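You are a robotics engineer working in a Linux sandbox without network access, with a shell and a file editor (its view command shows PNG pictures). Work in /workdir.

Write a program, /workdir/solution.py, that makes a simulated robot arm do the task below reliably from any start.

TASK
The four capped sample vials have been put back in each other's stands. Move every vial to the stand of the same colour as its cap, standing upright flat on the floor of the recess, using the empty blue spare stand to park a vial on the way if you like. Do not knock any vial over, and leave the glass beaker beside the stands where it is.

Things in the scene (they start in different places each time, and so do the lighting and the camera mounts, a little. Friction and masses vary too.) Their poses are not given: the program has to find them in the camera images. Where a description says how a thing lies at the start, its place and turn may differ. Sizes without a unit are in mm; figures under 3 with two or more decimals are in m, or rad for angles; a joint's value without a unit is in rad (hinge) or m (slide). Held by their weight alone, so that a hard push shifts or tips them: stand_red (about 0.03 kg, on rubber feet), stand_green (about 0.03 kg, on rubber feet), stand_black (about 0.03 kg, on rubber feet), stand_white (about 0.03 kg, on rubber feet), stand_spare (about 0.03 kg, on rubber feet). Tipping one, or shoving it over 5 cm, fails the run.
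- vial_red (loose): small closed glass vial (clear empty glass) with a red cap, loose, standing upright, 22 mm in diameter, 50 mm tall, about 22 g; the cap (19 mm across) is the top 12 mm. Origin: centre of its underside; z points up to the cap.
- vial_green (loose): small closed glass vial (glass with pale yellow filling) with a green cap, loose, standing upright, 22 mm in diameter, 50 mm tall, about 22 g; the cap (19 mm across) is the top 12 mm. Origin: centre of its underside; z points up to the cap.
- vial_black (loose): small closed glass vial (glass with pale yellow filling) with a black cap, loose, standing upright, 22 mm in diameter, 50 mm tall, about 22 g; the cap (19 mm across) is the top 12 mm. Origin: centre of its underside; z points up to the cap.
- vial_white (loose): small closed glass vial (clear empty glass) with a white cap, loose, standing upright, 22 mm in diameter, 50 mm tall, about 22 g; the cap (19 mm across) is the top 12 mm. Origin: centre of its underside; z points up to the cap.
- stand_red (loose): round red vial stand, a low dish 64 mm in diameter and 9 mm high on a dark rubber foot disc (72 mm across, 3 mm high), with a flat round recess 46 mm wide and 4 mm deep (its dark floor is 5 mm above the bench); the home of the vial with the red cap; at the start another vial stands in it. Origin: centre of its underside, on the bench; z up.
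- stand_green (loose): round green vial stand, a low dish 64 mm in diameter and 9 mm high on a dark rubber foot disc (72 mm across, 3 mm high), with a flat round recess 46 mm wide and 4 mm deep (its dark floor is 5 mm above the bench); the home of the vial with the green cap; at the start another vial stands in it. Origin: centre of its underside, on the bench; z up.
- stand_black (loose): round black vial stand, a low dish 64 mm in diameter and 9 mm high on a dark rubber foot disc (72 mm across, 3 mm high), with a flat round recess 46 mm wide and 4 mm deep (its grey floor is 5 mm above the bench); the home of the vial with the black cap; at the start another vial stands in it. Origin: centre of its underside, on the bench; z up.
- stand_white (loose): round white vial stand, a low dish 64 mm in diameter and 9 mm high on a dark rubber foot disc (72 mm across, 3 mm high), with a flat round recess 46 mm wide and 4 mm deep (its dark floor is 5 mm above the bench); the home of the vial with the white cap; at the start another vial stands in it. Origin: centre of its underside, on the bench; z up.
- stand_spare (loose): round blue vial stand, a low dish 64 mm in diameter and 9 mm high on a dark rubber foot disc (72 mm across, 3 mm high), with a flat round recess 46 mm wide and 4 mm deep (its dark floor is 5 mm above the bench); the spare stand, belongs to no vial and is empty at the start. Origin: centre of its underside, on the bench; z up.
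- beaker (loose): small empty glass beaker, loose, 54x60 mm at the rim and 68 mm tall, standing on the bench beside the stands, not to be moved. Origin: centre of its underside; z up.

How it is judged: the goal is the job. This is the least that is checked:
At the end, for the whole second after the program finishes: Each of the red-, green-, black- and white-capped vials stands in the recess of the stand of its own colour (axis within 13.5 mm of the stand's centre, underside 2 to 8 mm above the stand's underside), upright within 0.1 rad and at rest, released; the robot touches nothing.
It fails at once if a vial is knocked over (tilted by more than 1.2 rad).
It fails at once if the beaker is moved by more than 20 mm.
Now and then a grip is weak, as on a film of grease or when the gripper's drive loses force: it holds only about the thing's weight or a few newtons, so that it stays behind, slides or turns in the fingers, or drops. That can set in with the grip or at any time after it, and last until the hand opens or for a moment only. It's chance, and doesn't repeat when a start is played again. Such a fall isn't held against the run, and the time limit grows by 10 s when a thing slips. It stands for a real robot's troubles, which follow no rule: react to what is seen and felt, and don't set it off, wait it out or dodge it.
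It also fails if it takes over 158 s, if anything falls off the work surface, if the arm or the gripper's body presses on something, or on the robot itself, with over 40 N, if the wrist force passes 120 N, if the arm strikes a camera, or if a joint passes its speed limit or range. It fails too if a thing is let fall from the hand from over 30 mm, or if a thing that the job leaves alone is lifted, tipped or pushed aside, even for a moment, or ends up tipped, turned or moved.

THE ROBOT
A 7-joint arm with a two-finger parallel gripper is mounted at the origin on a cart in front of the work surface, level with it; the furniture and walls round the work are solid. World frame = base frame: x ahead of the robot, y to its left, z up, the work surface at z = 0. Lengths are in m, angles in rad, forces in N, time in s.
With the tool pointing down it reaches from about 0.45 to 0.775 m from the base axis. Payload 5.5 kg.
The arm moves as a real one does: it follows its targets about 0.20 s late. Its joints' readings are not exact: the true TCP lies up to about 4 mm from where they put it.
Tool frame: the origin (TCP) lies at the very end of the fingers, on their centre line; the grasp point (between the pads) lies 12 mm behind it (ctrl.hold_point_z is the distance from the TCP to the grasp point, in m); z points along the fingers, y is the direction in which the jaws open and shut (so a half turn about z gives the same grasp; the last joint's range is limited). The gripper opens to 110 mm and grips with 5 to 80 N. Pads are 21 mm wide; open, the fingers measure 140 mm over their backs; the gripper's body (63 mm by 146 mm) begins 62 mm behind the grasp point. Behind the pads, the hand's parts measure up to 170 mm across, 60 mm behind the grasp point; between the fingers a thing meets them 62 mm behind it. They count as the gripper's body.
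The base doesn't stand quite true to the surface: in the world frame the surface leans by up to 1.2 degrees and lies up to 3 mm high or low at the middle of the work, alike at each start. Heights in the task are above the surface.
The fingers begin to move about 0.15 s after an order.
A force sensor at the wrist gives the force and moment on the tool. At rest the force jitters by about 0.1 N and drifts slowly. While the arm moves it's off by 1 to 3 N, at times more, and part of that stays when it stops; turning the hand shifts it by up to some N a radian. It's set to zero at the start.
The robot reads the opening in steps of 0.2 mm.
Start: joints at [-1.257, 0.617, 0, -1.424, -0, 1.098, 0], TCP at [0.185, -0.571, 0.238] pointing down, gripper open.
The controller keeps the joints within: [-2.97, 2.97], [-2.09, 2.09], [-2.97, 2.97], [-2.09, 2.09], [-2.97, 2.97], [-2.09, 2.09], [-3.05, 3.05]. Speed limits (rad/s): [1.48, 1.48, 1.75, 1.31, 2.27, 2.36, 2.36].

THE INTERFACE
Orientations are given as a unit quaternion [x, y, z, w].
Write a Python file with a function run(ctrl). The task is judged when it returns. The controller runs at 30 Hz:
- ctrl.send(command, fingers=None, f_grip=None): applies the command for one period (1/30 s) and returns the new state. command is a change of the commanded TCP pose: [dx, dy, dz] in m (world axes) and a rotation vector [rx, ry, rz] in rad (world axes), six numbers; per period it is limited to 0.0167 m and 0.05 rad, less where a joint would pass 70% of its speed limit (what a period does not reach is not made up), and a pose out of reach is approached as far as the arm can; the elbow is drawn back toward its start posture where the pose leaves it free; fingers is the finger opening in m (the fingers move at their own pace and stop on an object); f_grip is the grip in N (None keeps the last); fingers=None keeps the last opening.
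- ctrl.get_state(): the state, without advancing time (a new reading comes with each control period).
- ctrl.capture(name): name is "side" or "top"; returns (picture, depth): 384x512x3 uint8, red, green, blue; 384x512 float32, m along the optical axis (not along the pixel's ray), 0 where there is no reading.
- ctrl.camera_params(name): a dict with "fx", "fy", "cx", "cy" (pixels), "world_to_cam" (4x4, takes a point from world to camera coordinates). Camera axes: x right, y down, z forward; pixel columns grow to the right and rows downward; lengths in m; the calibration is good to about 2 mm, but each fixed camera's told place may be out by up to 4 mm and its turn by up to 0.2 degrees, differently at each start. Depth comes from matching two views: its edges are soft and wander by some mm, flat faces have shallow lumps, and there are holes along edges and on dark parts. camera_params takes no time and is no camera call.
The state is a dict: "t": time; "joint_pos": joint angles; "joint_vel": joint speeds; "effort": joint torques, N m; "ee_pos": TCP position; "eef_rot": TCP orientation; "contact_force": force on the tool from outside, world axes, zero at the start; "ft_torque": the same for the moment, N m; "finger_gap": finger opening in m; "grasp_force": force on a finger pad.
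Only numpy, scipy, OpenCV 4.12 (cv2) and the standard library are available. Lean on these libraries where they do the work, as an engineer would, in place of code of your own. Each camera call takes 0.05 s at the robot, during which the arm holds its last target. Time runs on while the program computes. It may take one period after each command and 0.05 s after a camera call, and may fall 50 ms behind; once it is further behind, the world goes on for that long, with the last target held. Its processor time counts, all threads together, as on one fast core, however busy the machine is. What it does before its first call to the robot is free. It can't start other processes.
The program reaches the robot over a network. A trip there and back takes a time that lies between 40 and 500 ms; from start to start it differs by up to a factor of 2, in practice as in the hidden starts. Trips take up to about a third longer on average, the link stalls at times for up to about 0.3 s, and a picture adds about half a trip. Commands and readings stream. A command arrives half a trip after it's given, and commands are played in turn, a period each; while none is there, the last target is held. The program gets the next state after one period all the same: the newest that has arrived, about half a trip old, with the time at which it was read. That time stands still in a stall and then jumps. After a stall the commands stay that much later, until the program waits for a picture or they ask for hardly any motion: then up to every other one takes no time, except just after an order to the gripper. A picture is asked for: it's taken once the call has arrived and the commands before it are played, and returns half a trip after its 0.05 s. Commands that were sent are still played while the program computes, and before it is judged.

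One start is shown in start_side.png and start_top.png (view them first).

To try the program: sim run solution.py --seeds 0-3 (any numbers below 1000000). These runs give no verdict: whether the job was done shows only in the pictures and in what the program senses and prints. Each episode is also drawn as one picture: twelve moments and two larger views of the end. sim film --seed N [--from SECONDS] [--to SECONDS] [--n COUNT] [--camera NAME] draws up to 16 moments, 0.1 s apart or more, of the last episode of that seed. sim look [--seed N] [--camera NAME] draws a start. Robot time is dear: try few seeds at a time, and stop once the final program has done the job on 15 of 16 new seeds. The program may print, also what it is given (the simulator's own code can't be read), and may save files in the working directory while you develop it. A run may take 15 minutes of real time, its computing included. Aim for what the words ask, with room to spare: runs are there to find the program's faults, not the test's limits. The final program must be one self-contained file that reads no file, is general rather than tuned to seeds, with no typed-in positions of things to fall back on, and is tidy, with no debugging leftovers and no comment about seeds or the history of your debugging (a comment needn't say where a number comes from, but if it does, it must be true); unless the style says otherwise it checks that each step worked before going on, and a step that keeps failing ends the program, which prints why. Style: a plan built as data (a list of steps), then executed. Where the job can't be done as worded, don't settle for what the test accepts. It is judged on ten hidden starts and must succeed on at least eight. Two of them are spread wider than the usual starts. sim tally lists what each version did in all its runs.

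View /workdir/start_side.png

View /workdir/start_top.png

```bash
cd /workdir; ls -la; sim --help; sim run --help; sim look --help; sim film --help; nproc; python3 -c "import cv2,scipy,numpy;print(cv2.__version__,scipy.__version__,numpy.__version__)"; python3 -c "import matplotlib"
```

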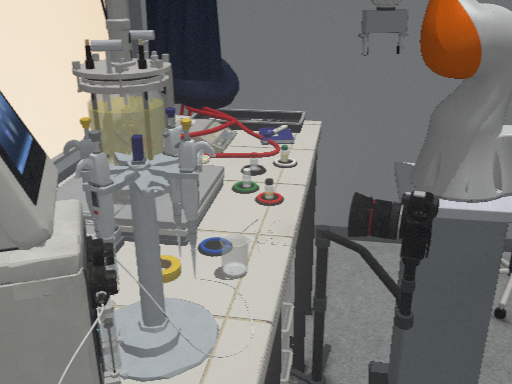

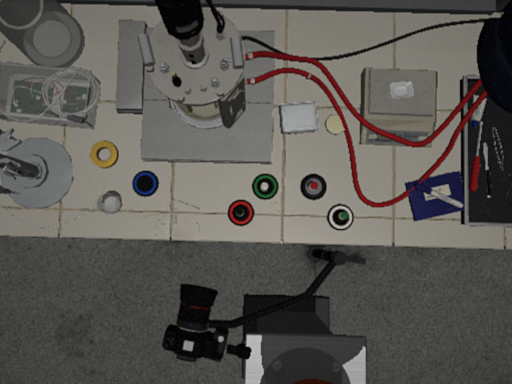

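```text
total 620
drwxr-xr-x  3 agent agent   4096 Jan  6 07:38 .
drwxr-xr-x 23 root  root    4096 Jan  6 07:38 ..
drwxr-xr-x  2 agent agent   4096 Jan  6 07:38 pics
-rw-r--r--  1 agent agent 308732 Jan  1  1970 start_side.png
-rw-r--r--  1 agent agent 309870 Jan  1  1970 start_top.png
usage: sim [-h] {run,look,film,tally} ...

positional arguments:
  {run,look,film,tally}

options:
  -h, --help            show this help message and exit
usage: sim run [-h] [--seeds SEEDS] [--film] program

positional arguments:
  program

options:
  -h, --help     show this help message and exit
  --seeds SEEDS
  --film
usage: sim look [-h] [--seed SEED] [--camera CAMERA]

options:
  -h, --help       show this help message and exit
  --seed SEED
  --camera CAMERA
usage: sim film [-h] [--seed SEED] [--from START] [--to STOP] [--n N]
                [--camera CAMERA]

options:
  -h, --help       show this help message and exit
  --seed SEED
  --from START
  --to STOP
  --n N
  --camera CAMERA
4
4.12.0 1.16.1 2.3.5
Traceback (most recent call last):
  File "<string>", line 1, in <module>
    import matplotlib
ModuleNotFoundError: No module named 'matplotlib'
```

```bash
cd /workdir; mkdir -p data; cat > grab.py <<'E'
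import numpy as np, pickle, time, os
def run(ctrl):
    s=ctrl.get_state(); print(s, ctrl.hold_point_z)
    d={'state':s}
    for c in ('top','side'):
        d[c+'_p']=ctrl.camera_params(c)
        d[c]=[]
        for i in range(3):
            d[c].append(ctrl.capture(c)); print(ctrl.get_state()['t'])
    print(d['top_p'],d['side_p'])
    n=len(os.listdir('data'))
    pickle.dump(d,open('data/g%d_%d.pkl'%(n,int(abs(d['top_p']['world_to_cam'][0][3])*1e6)),'wb'))
E
sim run grab.py --seeds 0-5; ls data pics
```

```text
seed 0: ran (2.02 s)
  peaks (forces smoothed over 0.04 s; joint_speed as a share of its limit): {'wrist_N': 0.04, 'joint_speed': 0.0}
  printed:
    {'t': 0.0, 'joint_pos': array([-1.25700324e+00,  6.17298382e-01,  6.20394853e-06, -1.42439826e+00,
            2.80872067e-09,  1.09829103e+00,  6.23289009e-06]), 'joint_vel': array([-0.0014633 , -0.000535  , -0.00106562, -0.00040242,  0.00050785,
            0.00163034,  0.00020239]), 'effort': array([ 6.38214054e-01, -6.03697067e+01, -6.85472653e-02,  2.46334279e+01,
           -5.80095198e-01,  1.75611895e-02,  6.30664685e-02]), 'ee_pos': array([ 0.18521363, -0.57072873,  0.23751184]), 'eef_rot': array([ 5.87933654e-01,  8.08908755e-01, -4.70354347e-04,  6.50201820e-04]), 'contact_force': array([0., 0., 0.]), 'ft_torque': array([-0.00267821, -0.00173237, -0.00402846]), 'grasp_force': 0.0, 'finger_gap': 0.110565} 0.0125
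    0.1
    0.2167
    0.3333
    0.4667
    0.575
    0.7
    {'fx': 505.7068956470513, 'fy': 505.7068956470513, 'cx': 252.14437551293096, 'cy': 196.01401929056087, 'world_to_cam': array([[ 0.00415336, -0.99995156,  0.00892307,  0.17557072],
           [-0.99747109, -0.00477585, -0.07091276,  0.53954367],
           [ 0.07095194, -0.00860598, -0.99744261,  1.31420934],
           [ 0.        ,  0.        ,  0.        ,  1.        ]])} {'fx': 533.2789083153448, 'fy': 533.2789083153448, 'cx': 251.96175892474588, 'cy': 186.5421092823987, 'world_to_cam': array([[-0.98316869, -0.18266757, -0.00344891,  0.53834306],
           [-0.05998689,  0.3405823 , -0.93829914,  0.01619893],
           [ 0.17257146, -0.92229944, -0.34580751,  1.39571511],
           [ 0.        ,  0.        ,  0.        ,  1.        ]])}
seed 1: ran (2.08 s)
  peaks (forces smoothed over 0.04 s; joint_speed as a share of its limit): {'wrist_N': 0.04, 'joint_speed': 0.0}
  printed:
    {'t': 0.0, 'joint_pos': array([-1.25699932e+00,  6.17301980e-01,  7.27971207e-07, -1.42440217e+00,
            1.11202187e-06,  1.09830142e+00, -1.52829992e-06]), 'joint_vel': array([-1.26797021e-03, -3.89201648e-05,  1.48287650e-03,  7.53156582e-04,
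            6.75522028e-04,  6.16410884e-04,  5.85081920e-04]), 'effort': array([ 6.47410525e-01, -6.03012762e+01, -3.56502365e-02,  2.47148868e+01,
           -5.19138191e-01,  4.38432898e-02,  6.19950311e-02]), 'ee_pos': array([ 0.18521162, -0.57072391,  0.23750828]), 'eef_rot': array([ 5.87930940e-01,  8.08910737e-01, -4.65979448e-04,  6.42321609e-04]), 'contact_force': array([0., 0., 0.]), 'ft_torque': array([ 0.00397532, -0.00909536,  0.00269095]), 'grasp_force': 0.0, 'finger_gap': 0.110565} 0.0125
    0.1
    0.2333
    0.3667
    0.5
    0.625
    0.7583
    {'fx': 505.7068956470513, 'fy': 505.7068956470513, 'cx': 252.14437551293096, 'cy': 196.01401929056087, 'world_to_cam': array([[-0.01926151, -0.99971455,  0.0141353 ,  0.16752316],
           [-0.99874663,  0.01858577, -0.04647288,  0.50505042],
           [ 0.0461969 , -0.01501272, -0.99881954,  1.32516746],
           [ 0.        ,  0.        ,  0.        ,  1.        ]])} {'fx': 533.2789083153448, 'fy': 533.2789083153448, 'cx': 251.96175892474588, 'cy': 186.5421092823987, 'world_to_cam': array([[-0.98596378, -0.16693749,  0.00270336,  0.5327076 ],
           [-0.06352889,  0.36014129, -0.93073215,  0.00681882],
           [ 0.1544005 , -0.91783992, -0.36569162,  1.41525559],
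           [ 0.        ,  0.        ,  0.        ,  1.        ]])}
seed 2: ran (2.13 s)
  peaks (forces smoothed over 0.04 s; joint_speed as a share of its limit): {'wrist_N': 0.04, 'joint_speed': 0.0}
  printed:
    {'t': 0.0, 'joint_pos': array([-1.25699403e+00,  6.17302115e-01,  3.25339440e-06, -1.42439862e+00,
           -3.16001279e-06,  1.09830457e+00,  1.08853670e-06]), 'joint_vel': array([ 7.05161222e-04,  4.94039227e-04,  8.41152893e-04, -1.37624876e-03,
            5.10624503e-04, -6.51649060e-05,  1.72171760e-04]), 'effort': array([ 6.36979541e-01, -6.03640877e+01, -1.37925007e-01,  2.46326815e+01,
           -5.61347937e-01,  2.22054691e-02, -1.09519199e-02]), 'ee_pos': array([ 0.18521518, -0.57072353,  0.23750946]), 'eef_rot': array([ 5.87928243e-01,  8.08912697e-01, -4.66999947e-04,  6.41739213e-04]), 'contact_force': array([0., 0., 0.]), 'ft_torque': array([ 0.00100117,  0.00522318, -0.00284474]), 'grasp_force': 0.0, 'finger_gap': 0.110565} 0.0125
    0.1
    0.25
    0.3833
    0.525
    0.6583
    0.8
    {'fx': 505.7068956470513, 'fy': 505.7068956470513, 'cx': 252.14437551293096, 'cy': 196.01401929056087, 'world_to_cam': array([[-0.02907972, -0.99957312,  0.0028197 ,  0.18020523],
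           [-0.99731786,  0.02882433, -0.06727739,  0.51738119],
           [ 0.06716739, -0.00476854, -0.99773033,  1.34028214],
           [ 0.        ,  0.        ,  0.        ,  1.        ]])} {'fx': 533.2789083153448, 'fy': 533.2789083153448, 'cx': 251.96175892474588, 'cy': 186.5421092823987, 'world_to_cam': array([[-0.98309321, -0.18274709, -0.01145644,  0.56430909],
           [-0.05517293,  0.35530193, -0.9331219 ,  0.00978459],
           [ 0.1745958 , -0.91671372, -0.35937761,  1.39572405],
           [ 0.        ,  0.        ,  0.        ,  1.        ]])}
seed 3: ran (2.06 s)
  peaks (forces smoothed over 0.04 s; joint_speed as a share of its limit): {'wrist_N': 0.04, 'joint_speed': 0.0}
  printed:
    {'t': 0.0, 'joint_pos': array([-1.25699784e+00,  6.17301408e-01, -6.68459354e-07, -1.42439907e+00,
            6.39679412e-06,  1.09829935e+00,  2.32670195e-06]), 'joint_vel': array([ 7.90337627e-06,  7.57670971e-04, -2.22961963e-04, -1.06523752e-03,
           -1.36533693e-04, -1.21028003e-03, -2.02400535e-06]), 'effort': array([  0.70645432, -60.33486548,  -0.1021982 ,  24.57018717,
            -0.56312701,   0.06192424,   0.07627677]), 'ee_pos': array([ 0.18521363, -0.57072546,  0.23750973]), 'eef_rot': array([ 5.87933332e-01,  8.08908996e-01, -4.66087515e-04,  6.45789294e-04]), 'contact_force': array([0., 0., 0.]), 'ft_torque': array([-0.00264575, -0.00367807, -0.00562441]), 'grasp_force': 0.0, 'finger_gap': 0.110565} 0.0125
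    0.1
    0.225
    0.35
    0.4833
    0.6083
    0.7333
    {'fx': 505.7068956470513, 'fy': 505.7068956470513, 'cx': 252.14437551293096, 'cy': 196.01401929056087, 'world_to_cam': array([[-0.01258851, -0.9999168 ,  0.00281608,  0.17278135],
           [-0.99846136,  0.01241798, -0.05404358,  0.51769834],
           [ 0.05400411, -0.00349207, -0.99853461,  1.34120259],
           [ 0.        ,  0.        ,  0.        ,  1.        ]])} {'fx': 533.2789083153448, 'fy': 533.2789083153448, 'cx': 251.96175892474588, 'cy': 186.5421092823987, 'world_to_cam': array([[-0.97686603, -0.21060112,  0.03714733,  0.5531514 ],
           [-0.1109742 ,  0.35073158, -0.92987746,  0.02732668],
           [ 0.18280449, -0.9124881 , -0.36598906,  1.3905318 ],
           [ 0.        ,  0.        ,  0.        ,  1.        ]])}
seed 4: ran (1.97 s)
  peaks (forces smoothed over 0.04 s; joint_speed as a share of its limit): {'wrist_N': 0.04, 'joint_speed': 0.0}
  printed:
    {'t': 0.0, 'joint_pos': array([-1.25699839e+00,  6.17302145e-01,  2.14459263e-06, -1.42439592e+00,
            1.93110662e-06,  1.09829908e+00, -6.19421835e-06]), 'joint_vel': array([-5.13735666e-04, -5.74962418e-04, -5.72597664e-04, -8.73904308e-05,
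            3.75778003e-04, -6.65099115e-04, -5.48739191e-06]), 'effort': array([ 6.61537009e-01, -6.04194688e+01, -1.27204925e-01,  2.46452309e+01,
           -5.94256881e-01,  1.12292810e-01, -2.75291962e-02]), 'ee_pos': array([ 0.18521419, -0.5707268 ,  0.23751041]), 'eef_rot': array([ 5.87928360e-01,  8.08912608e-01, -4.67827515e-04,  6.46180396e-04]), 'contact_force': array([0., 0., 0.]), 'ft_torque': array([ 0.01044688, -0.00750339,  0.01121875]), 'grasp_force': 0.0, 'finger_gap': 0.110565} 0.0125
    0.0917
    0.2083
    0.3167
    0.425
    0.5417
    0.65
    {'fx': 505.7068956470513, 'fy': 505.7068956470513, 'cx': 252.14437551293096, 'cy': 196.01401929056087, 'world_to_cam': array([[-0.031483  , -0.99941067,  0.01367974,  0.17210745],
           [-0.99683697,  0.03039682, -0.07343083,  0.5399555 ],
           [ 0.07297174, -0.01594829, -0.99720649,  1.30853179],
           [ 0.        ,  0.        ,  0.        ,  1.        ]])} {'fx': 533.2789083153448, 'fy': 533.2789083153448, 'cx': 251.96175892474588, 'cy': 186.5421092823987, 'world_to_cam': array([[-0.97810864, -0.2049977 ,  0.03576902,  0.55548447],
           [-0.104937  ,  0.33746169, -0.93547198,  0.05219234],
           [ 0.17969893, -0.91874673, -0.35158604,  1.40534275],
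           [ 0.        ,  0.        ,  0.        ,  1.        ]])}
seed 5: ran (2.06 s)
  peaks (forces smoothed over 0.04 s; joint_speed as a share of its limit): {'wrist_N': 0.04, 'joint_speed': 0.0}
  printed:
    {'t': 0.0, 'joint_pos': array([-1.25699755e+00,  6.17297982e-01,  1.12359465e-06, -1.42440506e+00,
            2.67702470e-06,  1.09829415e+00, -7.38349459e-06]), 'joint_vel': array([-0.00078271, -0.00116586,  0.00044684, -0.00042325,  0.00045226,
           -0.00208225, -0.00077995]), 'effort': array([ 6.90079193e-01, -6.04360894e+01, -6.44873014e-02,  2.45386890e+01,
           -6.06605324e-01,  5.21086918e-03,  9.09919146e-02]), 'ee_pos': array([ 0.18521359, -0.57072454,  0.23750965]), 'eef_rot': array([ 5.87928010e-01,  8.08912862e-01, -4.67786684e-04,  6.46185897e-04]), 'contact_force': array([0., 0., 0.]), 'ft_torque': array([-0.00088288,  0.00236319,  0.00378822]), 'grasp_force': 0.0, 'finger_gap': 0.110565} 0.0125
    0.1
    0.225
    0.35
    0.475
    0.6083
    0.7333
    {'fx': 505.7068956470513, 'fy': 505.7068956470513, 'cx': 252.14437551293096, 'cy': 196.01401929056087, 'world_to_cam': array([[-0.01844357, -0.99978464,  0.00951338,  0.17191948],
           [-0.99673983,  0.01763824, -0.07873115,  0.52577004],
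           [ 0.0785464 , -0.01093445, -0.99685049,  1.33629672],
           [ 0.        ,  0.        ,  0.        ,  1.        ]])} {'fx': 533.2789083153448, 'fy': 533.2789083153448, 'cx': 251.96175892474588, 'cy': 186.5421092823987, 'world_to_cam': array([[-0.9865645 , -0.16310699, -0.0093053 ,  0.54381261],
           [-0.05084848,  0.36069156, -0.93129804, -0.00751913],
           [ 0.15525756, -0.91831243, -0.36413923,  1.39814323],
           [ 0.        ,  0.        ,  0.        ,  1.        ]])}
6 run
data:
g0_167523.pkl
g1_172781.pkl
g2_175570.pkl
g3_180205.pkl
g4_171919.pkl
g5_172107.pkl

pics:
```

```bash
cd /workdir; cat > viz.py <<'E'
import numpy as np,cv2,pickle,glob
fs=sorted(glob.glob('data/g*.pkl'))
T=[];S=[]
for f in fs:
    d=pickle.load(open(f,'rb'))
    T.append(cv2.resize(d['top'][0][0][130:260,60:420],None,fx=2.5,fy=2.5,interpolation=cv2.INTER_CUBIC))
    S.append(cv2.resize(d['side'][0][0][110:310,160:340],None,fx=3,fy=3,interpolation=cv2.INTER_CUBIC))
cv2.imwrite('pics/t.png',np.vstack([np.hstack(T[i:i+2]) for i in (0,2,4)])[...,::-1])
cv2.imwrite('pics/s.png',np.vstack([np.hstack(S[i:i+3]) for i in (0,3)])[...,::-1])
d=pickle.load(open(fs[2],'rb'))
def cloud(dep,p):
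    v,u=np.mgrid[:384,:512]
    P=np.stack([(u-p['cx'])/p['fx']*dep,(v-p['cy'])/p['fy']*dep,dep],-1)
    M=np.linalg.inv(p['world_to_cam']);return P@M[:3,:3].T+M[:3,3]
o=[]
for c in('top','side'):
    W=cloud(d[c][0][1],d[c+'_p']);print(np.linalg.inv(d[c+'_p']['world_to_cam'])[:3,3])
    z=cv2.applyColorMap(np.clip((W[...,2]+.02)/.1*255,0,255).astype('u1'),cv2.COLORMAP_JET);z[d[c][0][1]==0]=0
    z2=cv2.applyColorMap(np.clip((W[...,2]+.1)/.7*255,0,255).astype('u1'),cv2.COLORMAP_JET);z2[d[c][0][1]==0]=0
    o.append(cv2.resize(np.hstack([z,z2]),None,fx=1.8,fy=1.8,interpolation=cv2.INTER_NEAREST))
    print(np.std(d[c][0][1]-d[c][1][1]),np.median(abs(d[c][0][1]-d[c][1][1])),np.std(d[c][0][0].astype(float)-d[c][1][0]))
cv2.imwrite('pics/d.png',np.vstack(o))
E
python3 viz.py
```

View /workdir/pics/t.png

View /workdir/pics/s.png

View /workdir/pics/d.png

```text
[0.4442043  0.18944906 1.34754229]
0.37112257 0.0040369034 2.293098073290712
[0.28939317 1.38008801 0.4997049 ]
0.47018948 0.003688395 2.7815230884271482
```

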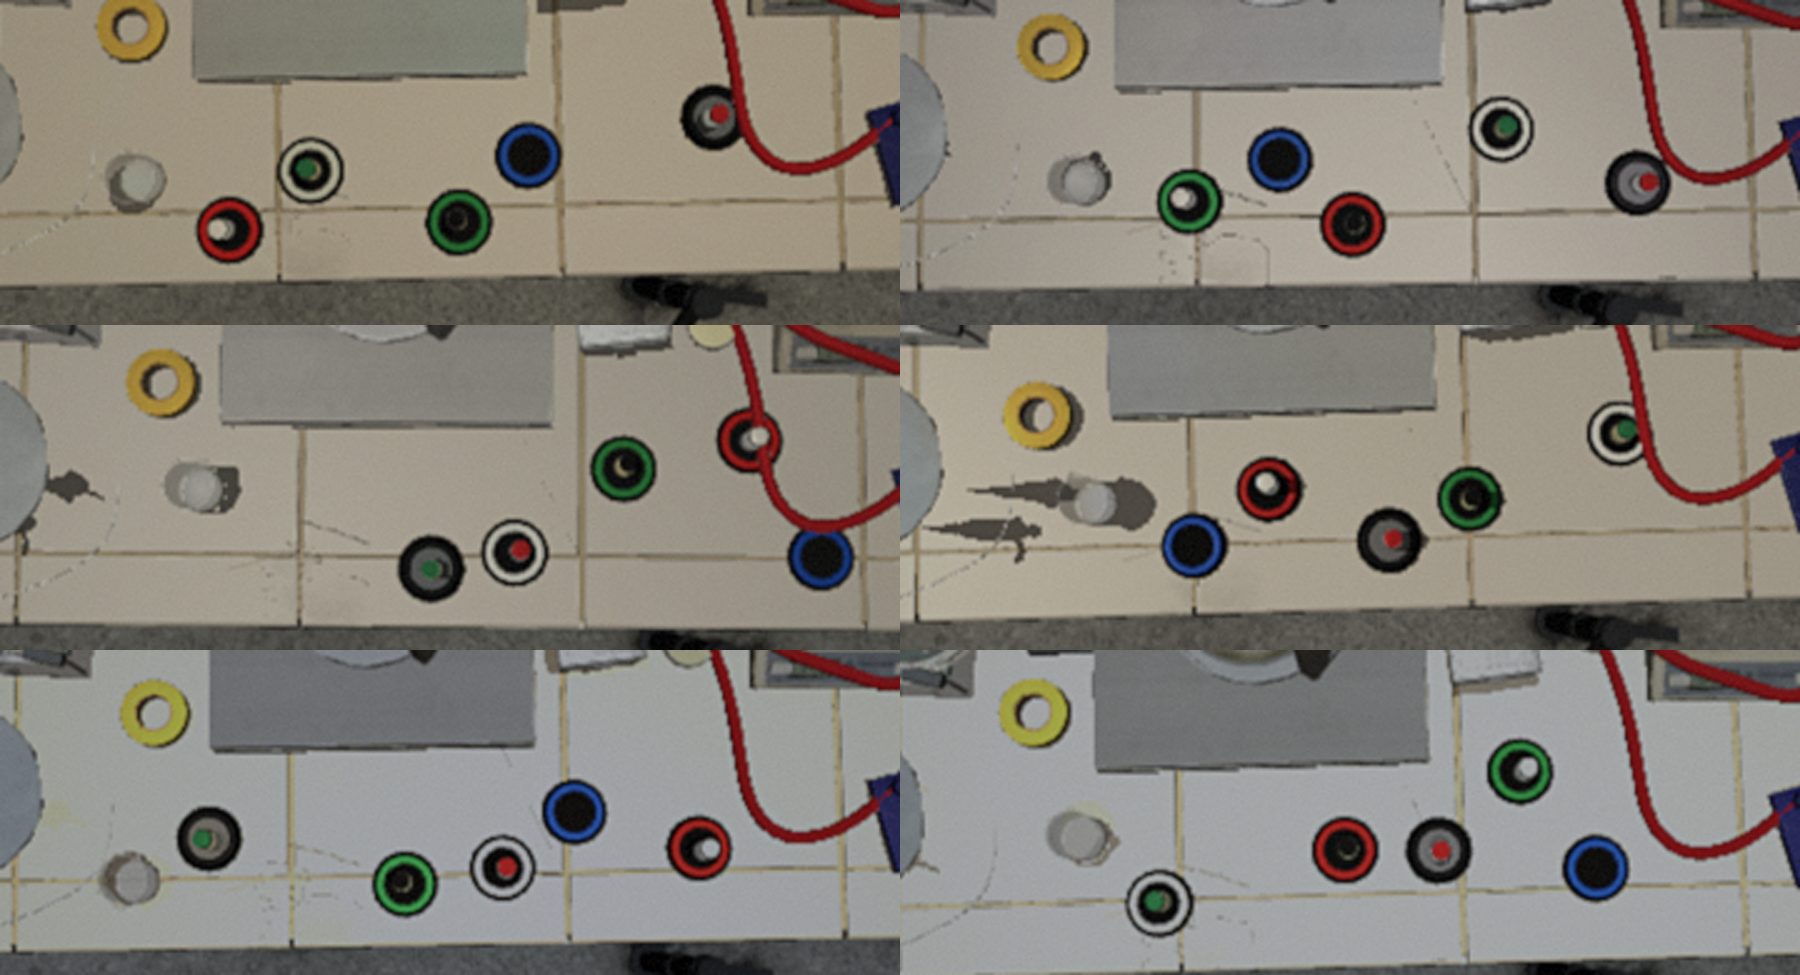

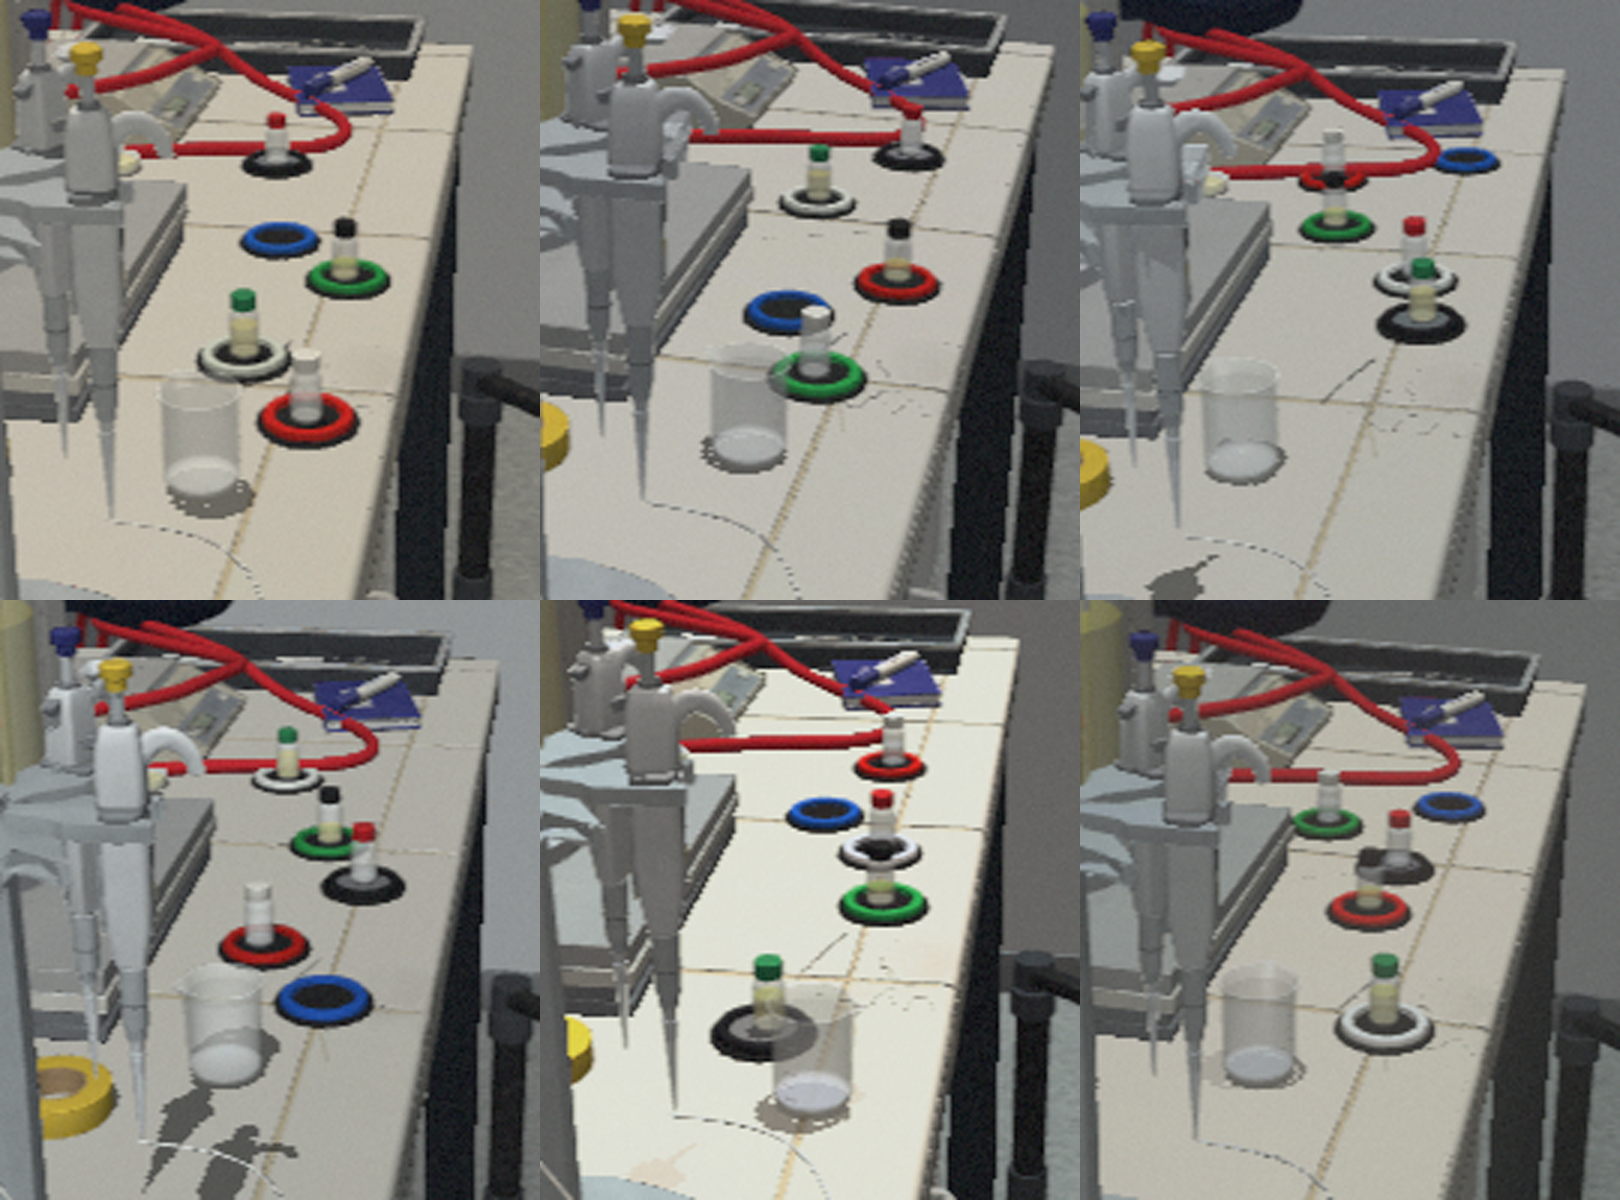

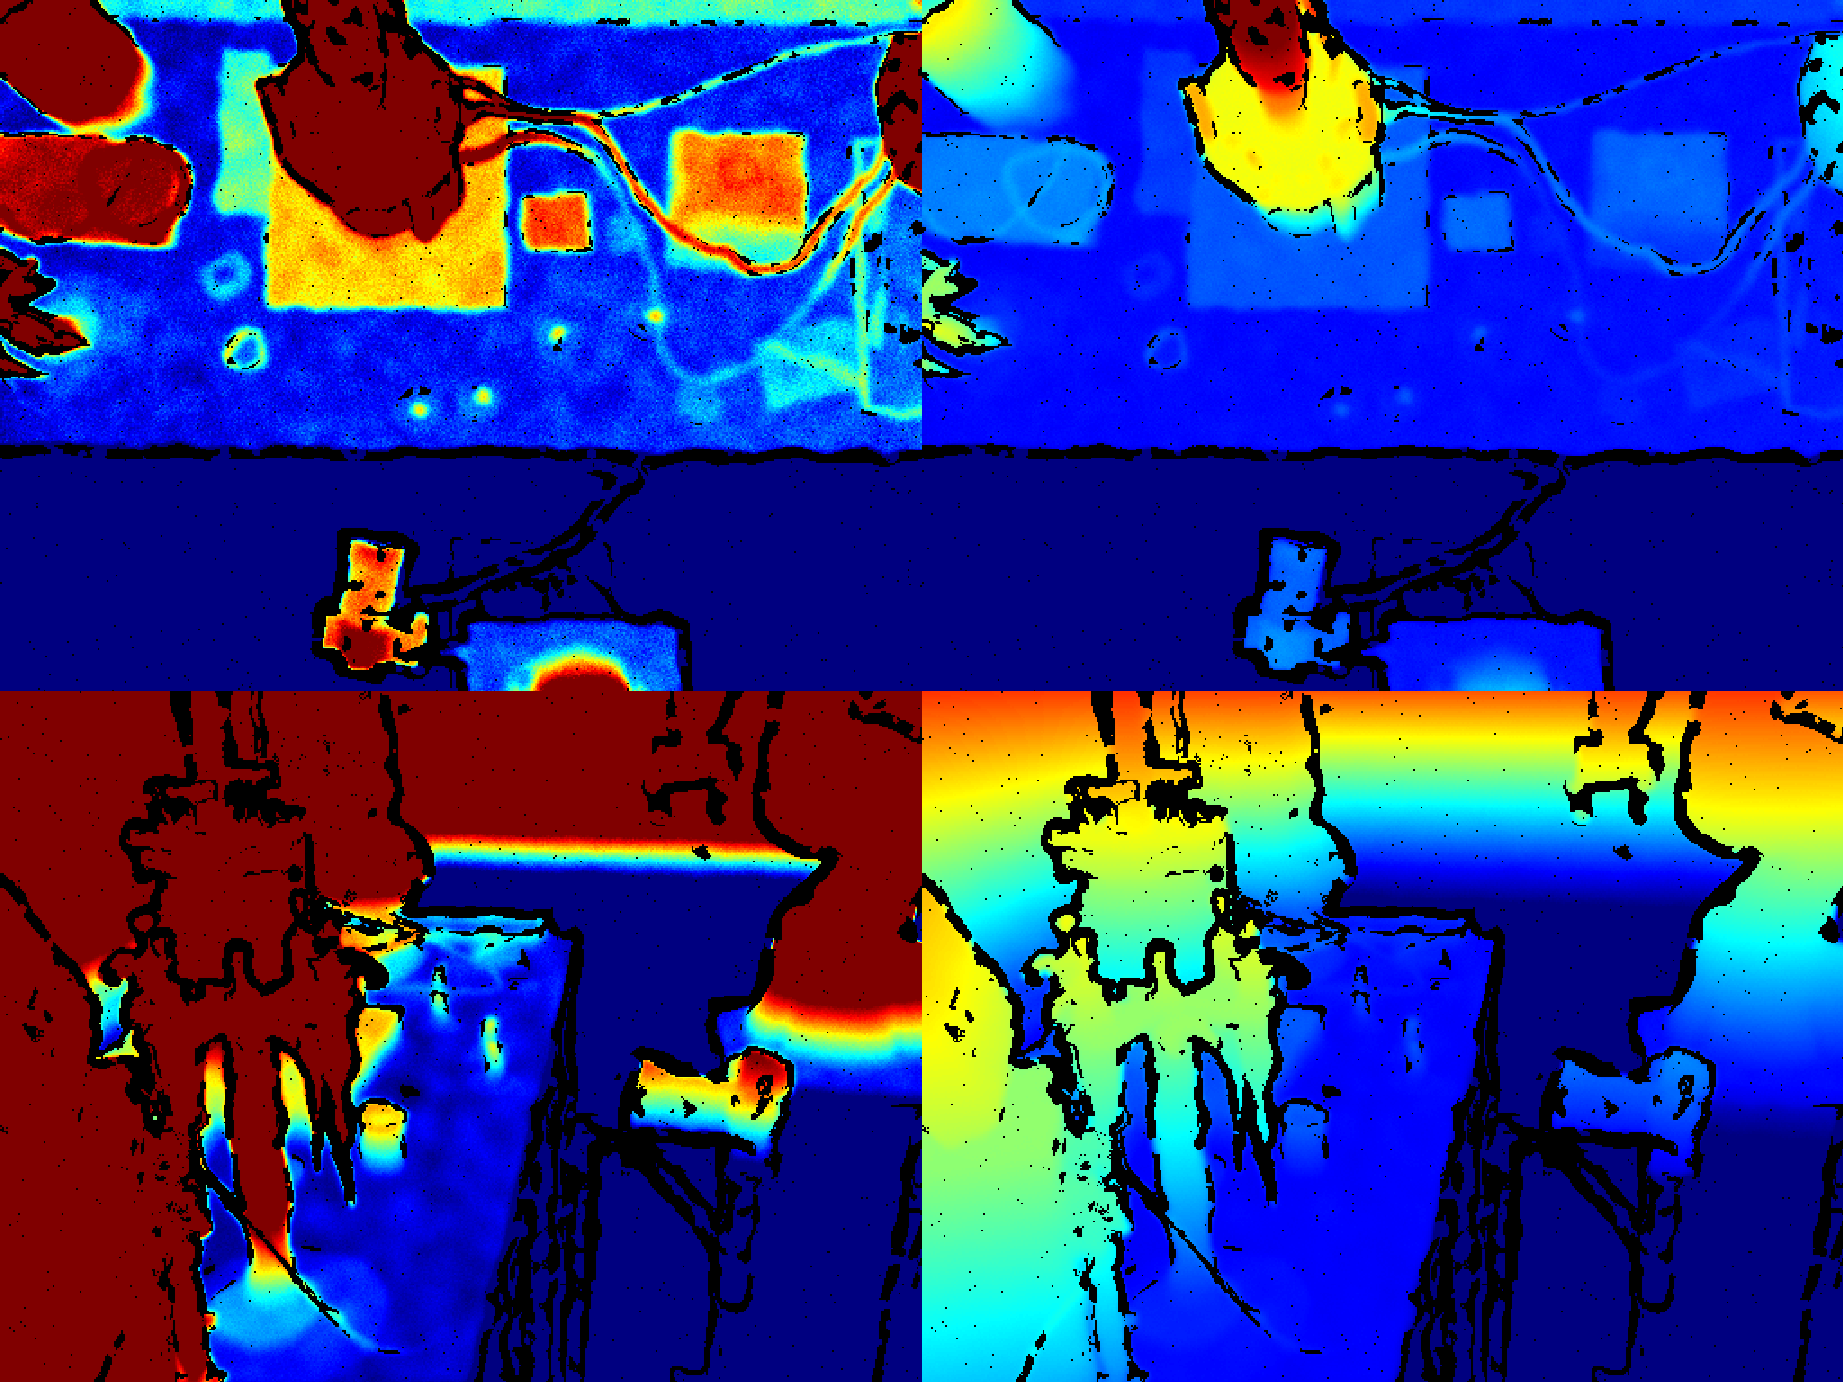

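```bash
cd /workdir; cat > viz2.py <<'E'
import numpy as np,cv2,pickle,glob
fs=sorted(glob.glob('data/g*.pkl'))
def cloud(dep,p):
    v,u=np.mgrid[:384,:512]
    P=np.stack([(u-p['cx'])/p['fx']*dep,(v-p['cy'])/p['fy']*dep,dep],-1)
    M=np.linalg.inv(p['world_to_cam']);return P@M[:3,:3].T+M[:3,3]
for f in fs:
  d=pickle.load(open(f,'rb'))
  for c in('top','side'):
    W=cloud(d[c][0][1],d[c+'_p']).reshape(-1,3)
    m=(W[:,0]>.44)&(W[:,0]<.62)&(W[:,1]>-.2)&(W[:,1]<.55)&(abs(W[:,2])<.03)
    Q=W[m];k=np.ones(len(Q),bool)
    A=np.c_[Q[:,0]-.53,Q[:,1]-.15,np.ones(len(Q))]
    for i in range(8):
        co=np.linalg.lstsq(A[k],Q[k,2],rcond=None)[0];r=Q[:,2]-A@co;k=abs(r)<2*r[k].std()+.001
    print(f,c,co.round(4),r[k].std().round(4))
d=pickle.load(open(fs[2],'rb'))
H=np.full((450,750),-1.)
for c in ('top','side'):
  for im,dep in d[c]:
    W=cloud(dep,d[c+'_p'])[dep>0]
    i=((1.0-W[:,0])/.002).astype(int);j=((.8-W[:,1])/.002).astype(int)
    k=(i>=0)&(i<450)&(j>=0)&(j<750)
    np.maximum.at(H,(i[k],j[k]),W[k,2])
H=cv2.dilate(H,np.ones((2,2)))
z=cv2.applyColorMap(np.clip((H+.02)/.3*255,0,255).astype('u1'),cv2.COLORMAP_JET);z[H<-.1]=0
z=cv2.resize(z,None,fx=2,fy=2,interpolation=0)
for x in np.arange(.2,1,.1): cv2.line(z,(0,int((1-x)*1000)),(1500,int((1-x)*1000)),(255,255,255));cv2.putText(z,'%.1f'%x,(0,int((1-x)*1000)),0,.6,(255,255,255))
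for y in np.arange(-.6,.8,.1): cv2.line(z,(int((.8-y)*1000),0),(int((.8-y)*1000),900),(255,255,255));cv2.putText(z,'%.1f'%y,(int((.8-y)*1000),890),0,.6,(255,255,255))
cv2.imwrite('pics/h.png',z)
E
python3 viz2.py
cat > explore.py <<'E'
import numpy as np, pickle
from scipy.spatial.transform import Rotation as R
def run(ctrl):
    s=ctrl.get_state()
    st={'p':s['ee_pos'].copy(),'r':R.from_quat(s['eef_rot'])}
    log=[];shots=[]
    def down(yaw): return R.from_euler('z',yaw)*R.from_matrix([[0,1,0],[1,0,0],[0,0,-1]])
    def move(p,r,T,f=None):
        p0,r0=st['p'],st['r'];dp=np.array(p)-p0;dr=(r*r0.inv()).as_rotvec()
        n=int(T*30);u=np.linspace(0,1,n+1);u=u*u*(3-2*u)
        for d in np.diff(u):
            s=ctrl.send(np.r_[dp*d,dr*d],fingers=f);st['p']=st['p']+dp*d;log.append((st['p'],s))
        st['r']=r
        for i in range(25): s=ctrl.send(np.zeros(6));log.append((st['p'],s))
        print(round(s['t'],2),np.round(s['ee_pos']-p,4),(R.from_quat(s['eef_rot'])*r.inv()).as_rotvec().round(4),s['joint_pos'].round(2),s['contact_force'].round(2),s['finger_gap'])
        shots.append((s,ctrl.capture('top'),ctrl.capture('side')))
    shots.append((s,ctrl.capture('top'),ctrl.capture('side')))
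    move([.48,-.25,.2],down(0),3)
    move([.52,-.1,.09],down(0),2,.05)
    move([.52,.15,.09],down(0),2,.05)
    move([.52,.33,.10],down(0),2,.022)
    move([.52,.15,.09],down(np.pi/2),3,.05)
    move([.52,-.1,.09],down(np.pi/2),2,.11)
    move([.52,-.1,.09],R.from_euler('x',.7)*down(0),3,.05)
    move([.52,.1,.09],R.from_euler('x',.7)*down(0),2,.0)
    move([.52,.1,.09],R.from_euler('x',-.7)*down(0),3,.05)
    pickle.dump((log,shots,ctrl.camera_params('top'),ctrl.camera_params('side')),open('data/e.pkl','wb'))
E
sim run explore.py --seeds 0
```

View /workdir/pics/h.png

```text
data/g0_167523.pkl top [-0.0245 -0.0042  0.0045] 0.0036
data/g0_167523.pkl side [-0.0047 -0.0127 -0.0019] 0.0036
data/g1_172781.pkl top [-0.0084 -0.0104 -0.0006] 0.0038
data/g1_172781.pkl side [-0.0251 -0.0151  0.0065] 0.0031
data/g2_175570.pkl top [ 0.0051 -0.0073 -0.0048] 0.0035
data/g2_175570.pkl side [-0.0183 -0.0069 -0.0112] 0.0029
data/g3_180205.pkl top [-0.011  -0.0051  0.0021] 0.0035
data/g3_180205.pkl side [ 0.0135 -0.0027 -0.007 ] 0.0033
data/g4_171919.pkl top [-0.0067 -0.0082 -0.0028] 0.0036
data/g4_171919.pkl side [-0.0166 -0.0045 -0.0012] 0.0031
data/g5_172107.pkl top [-0.0132 -0.0074 -0.0065] 0.0037
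data/g5_172107.pkl side [ 0.0068 -0.0098 -0.0047] 0.0033
seed 0: ran (33.73 s, 0.06 s of it while the program computed)
  peaks (forces smoothed over 0.04 s; joint_speed as a share of its limit): {'wrist_N': 0.96, 'joint_speed': 0.51}
  printed:
    4.05 [-0.  0. -0.] [0. 0. 0.] [-0.49  0.55  0.02 -1.65 -0.01  0.94  1.1 ] [ 0.31 -0.21 -0.23] 0.110565
    7.12 [ 0. -0.  0.] [ 0. -0.  0.] [-0.2   0.71  0.01 -1.74 -0.01  0.7   1.39] [ 0.35 -0.26 -0.06] 0.04992
    10.21 [ 0. -0. -0.] [ 0.  0. -0.] [ 0.28  0.72  0.   -1.7  -0.    0.72  1.85] [ 0.5  -0.36 -0.01] 0.04992
    13.28 [-0. -0. -0.] [ 0.  0. -0.] [ 0.57  0.83 -0.   -1.44  0.    0.87  2.14] [ 0.63 -0.2  -0.07] 0.022035
    17.35 [-0.  0. -0.] [-0.  0. -0.] [ 0.14  0.73  0.19 -1.7  -0.19  0.73  0.43] [-1.85 -0.87 -0.11] 0.04992
    20.51 [-0.  0. -0.] [-0.  0.  0.] [-0.25  0.71  0.08 -1.74 -0.08  0.7  -0.13] [-1.85 -0.61 -0.06] 0.10998
    24.58 [-0.  0. -0.] [0. 0. 0.] [-0.6   0.93  0.16 -1.52  0.54  1.12  0.74] [ 0.71 -0.39  0.91] 0.04992
    27.67 [-0. -0. -0.] [0. 0. 0.] [-0.42  0.87  0.36 -1.74  0.61  0.8   0.92] [ 0.5  -0.42  0.99] 0.00039
    31.95 [-0.  0. -0.] [ 0.0001  0.     -0.    ] [ 0.76  0.96 -0.39 -1.52 -0.34  1.06  2.26] [ 0.32 -0.5  -0.86] 0.04992
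seed 0 drawn, picture: /workdir/pics/film_7_0.png
1 run
```

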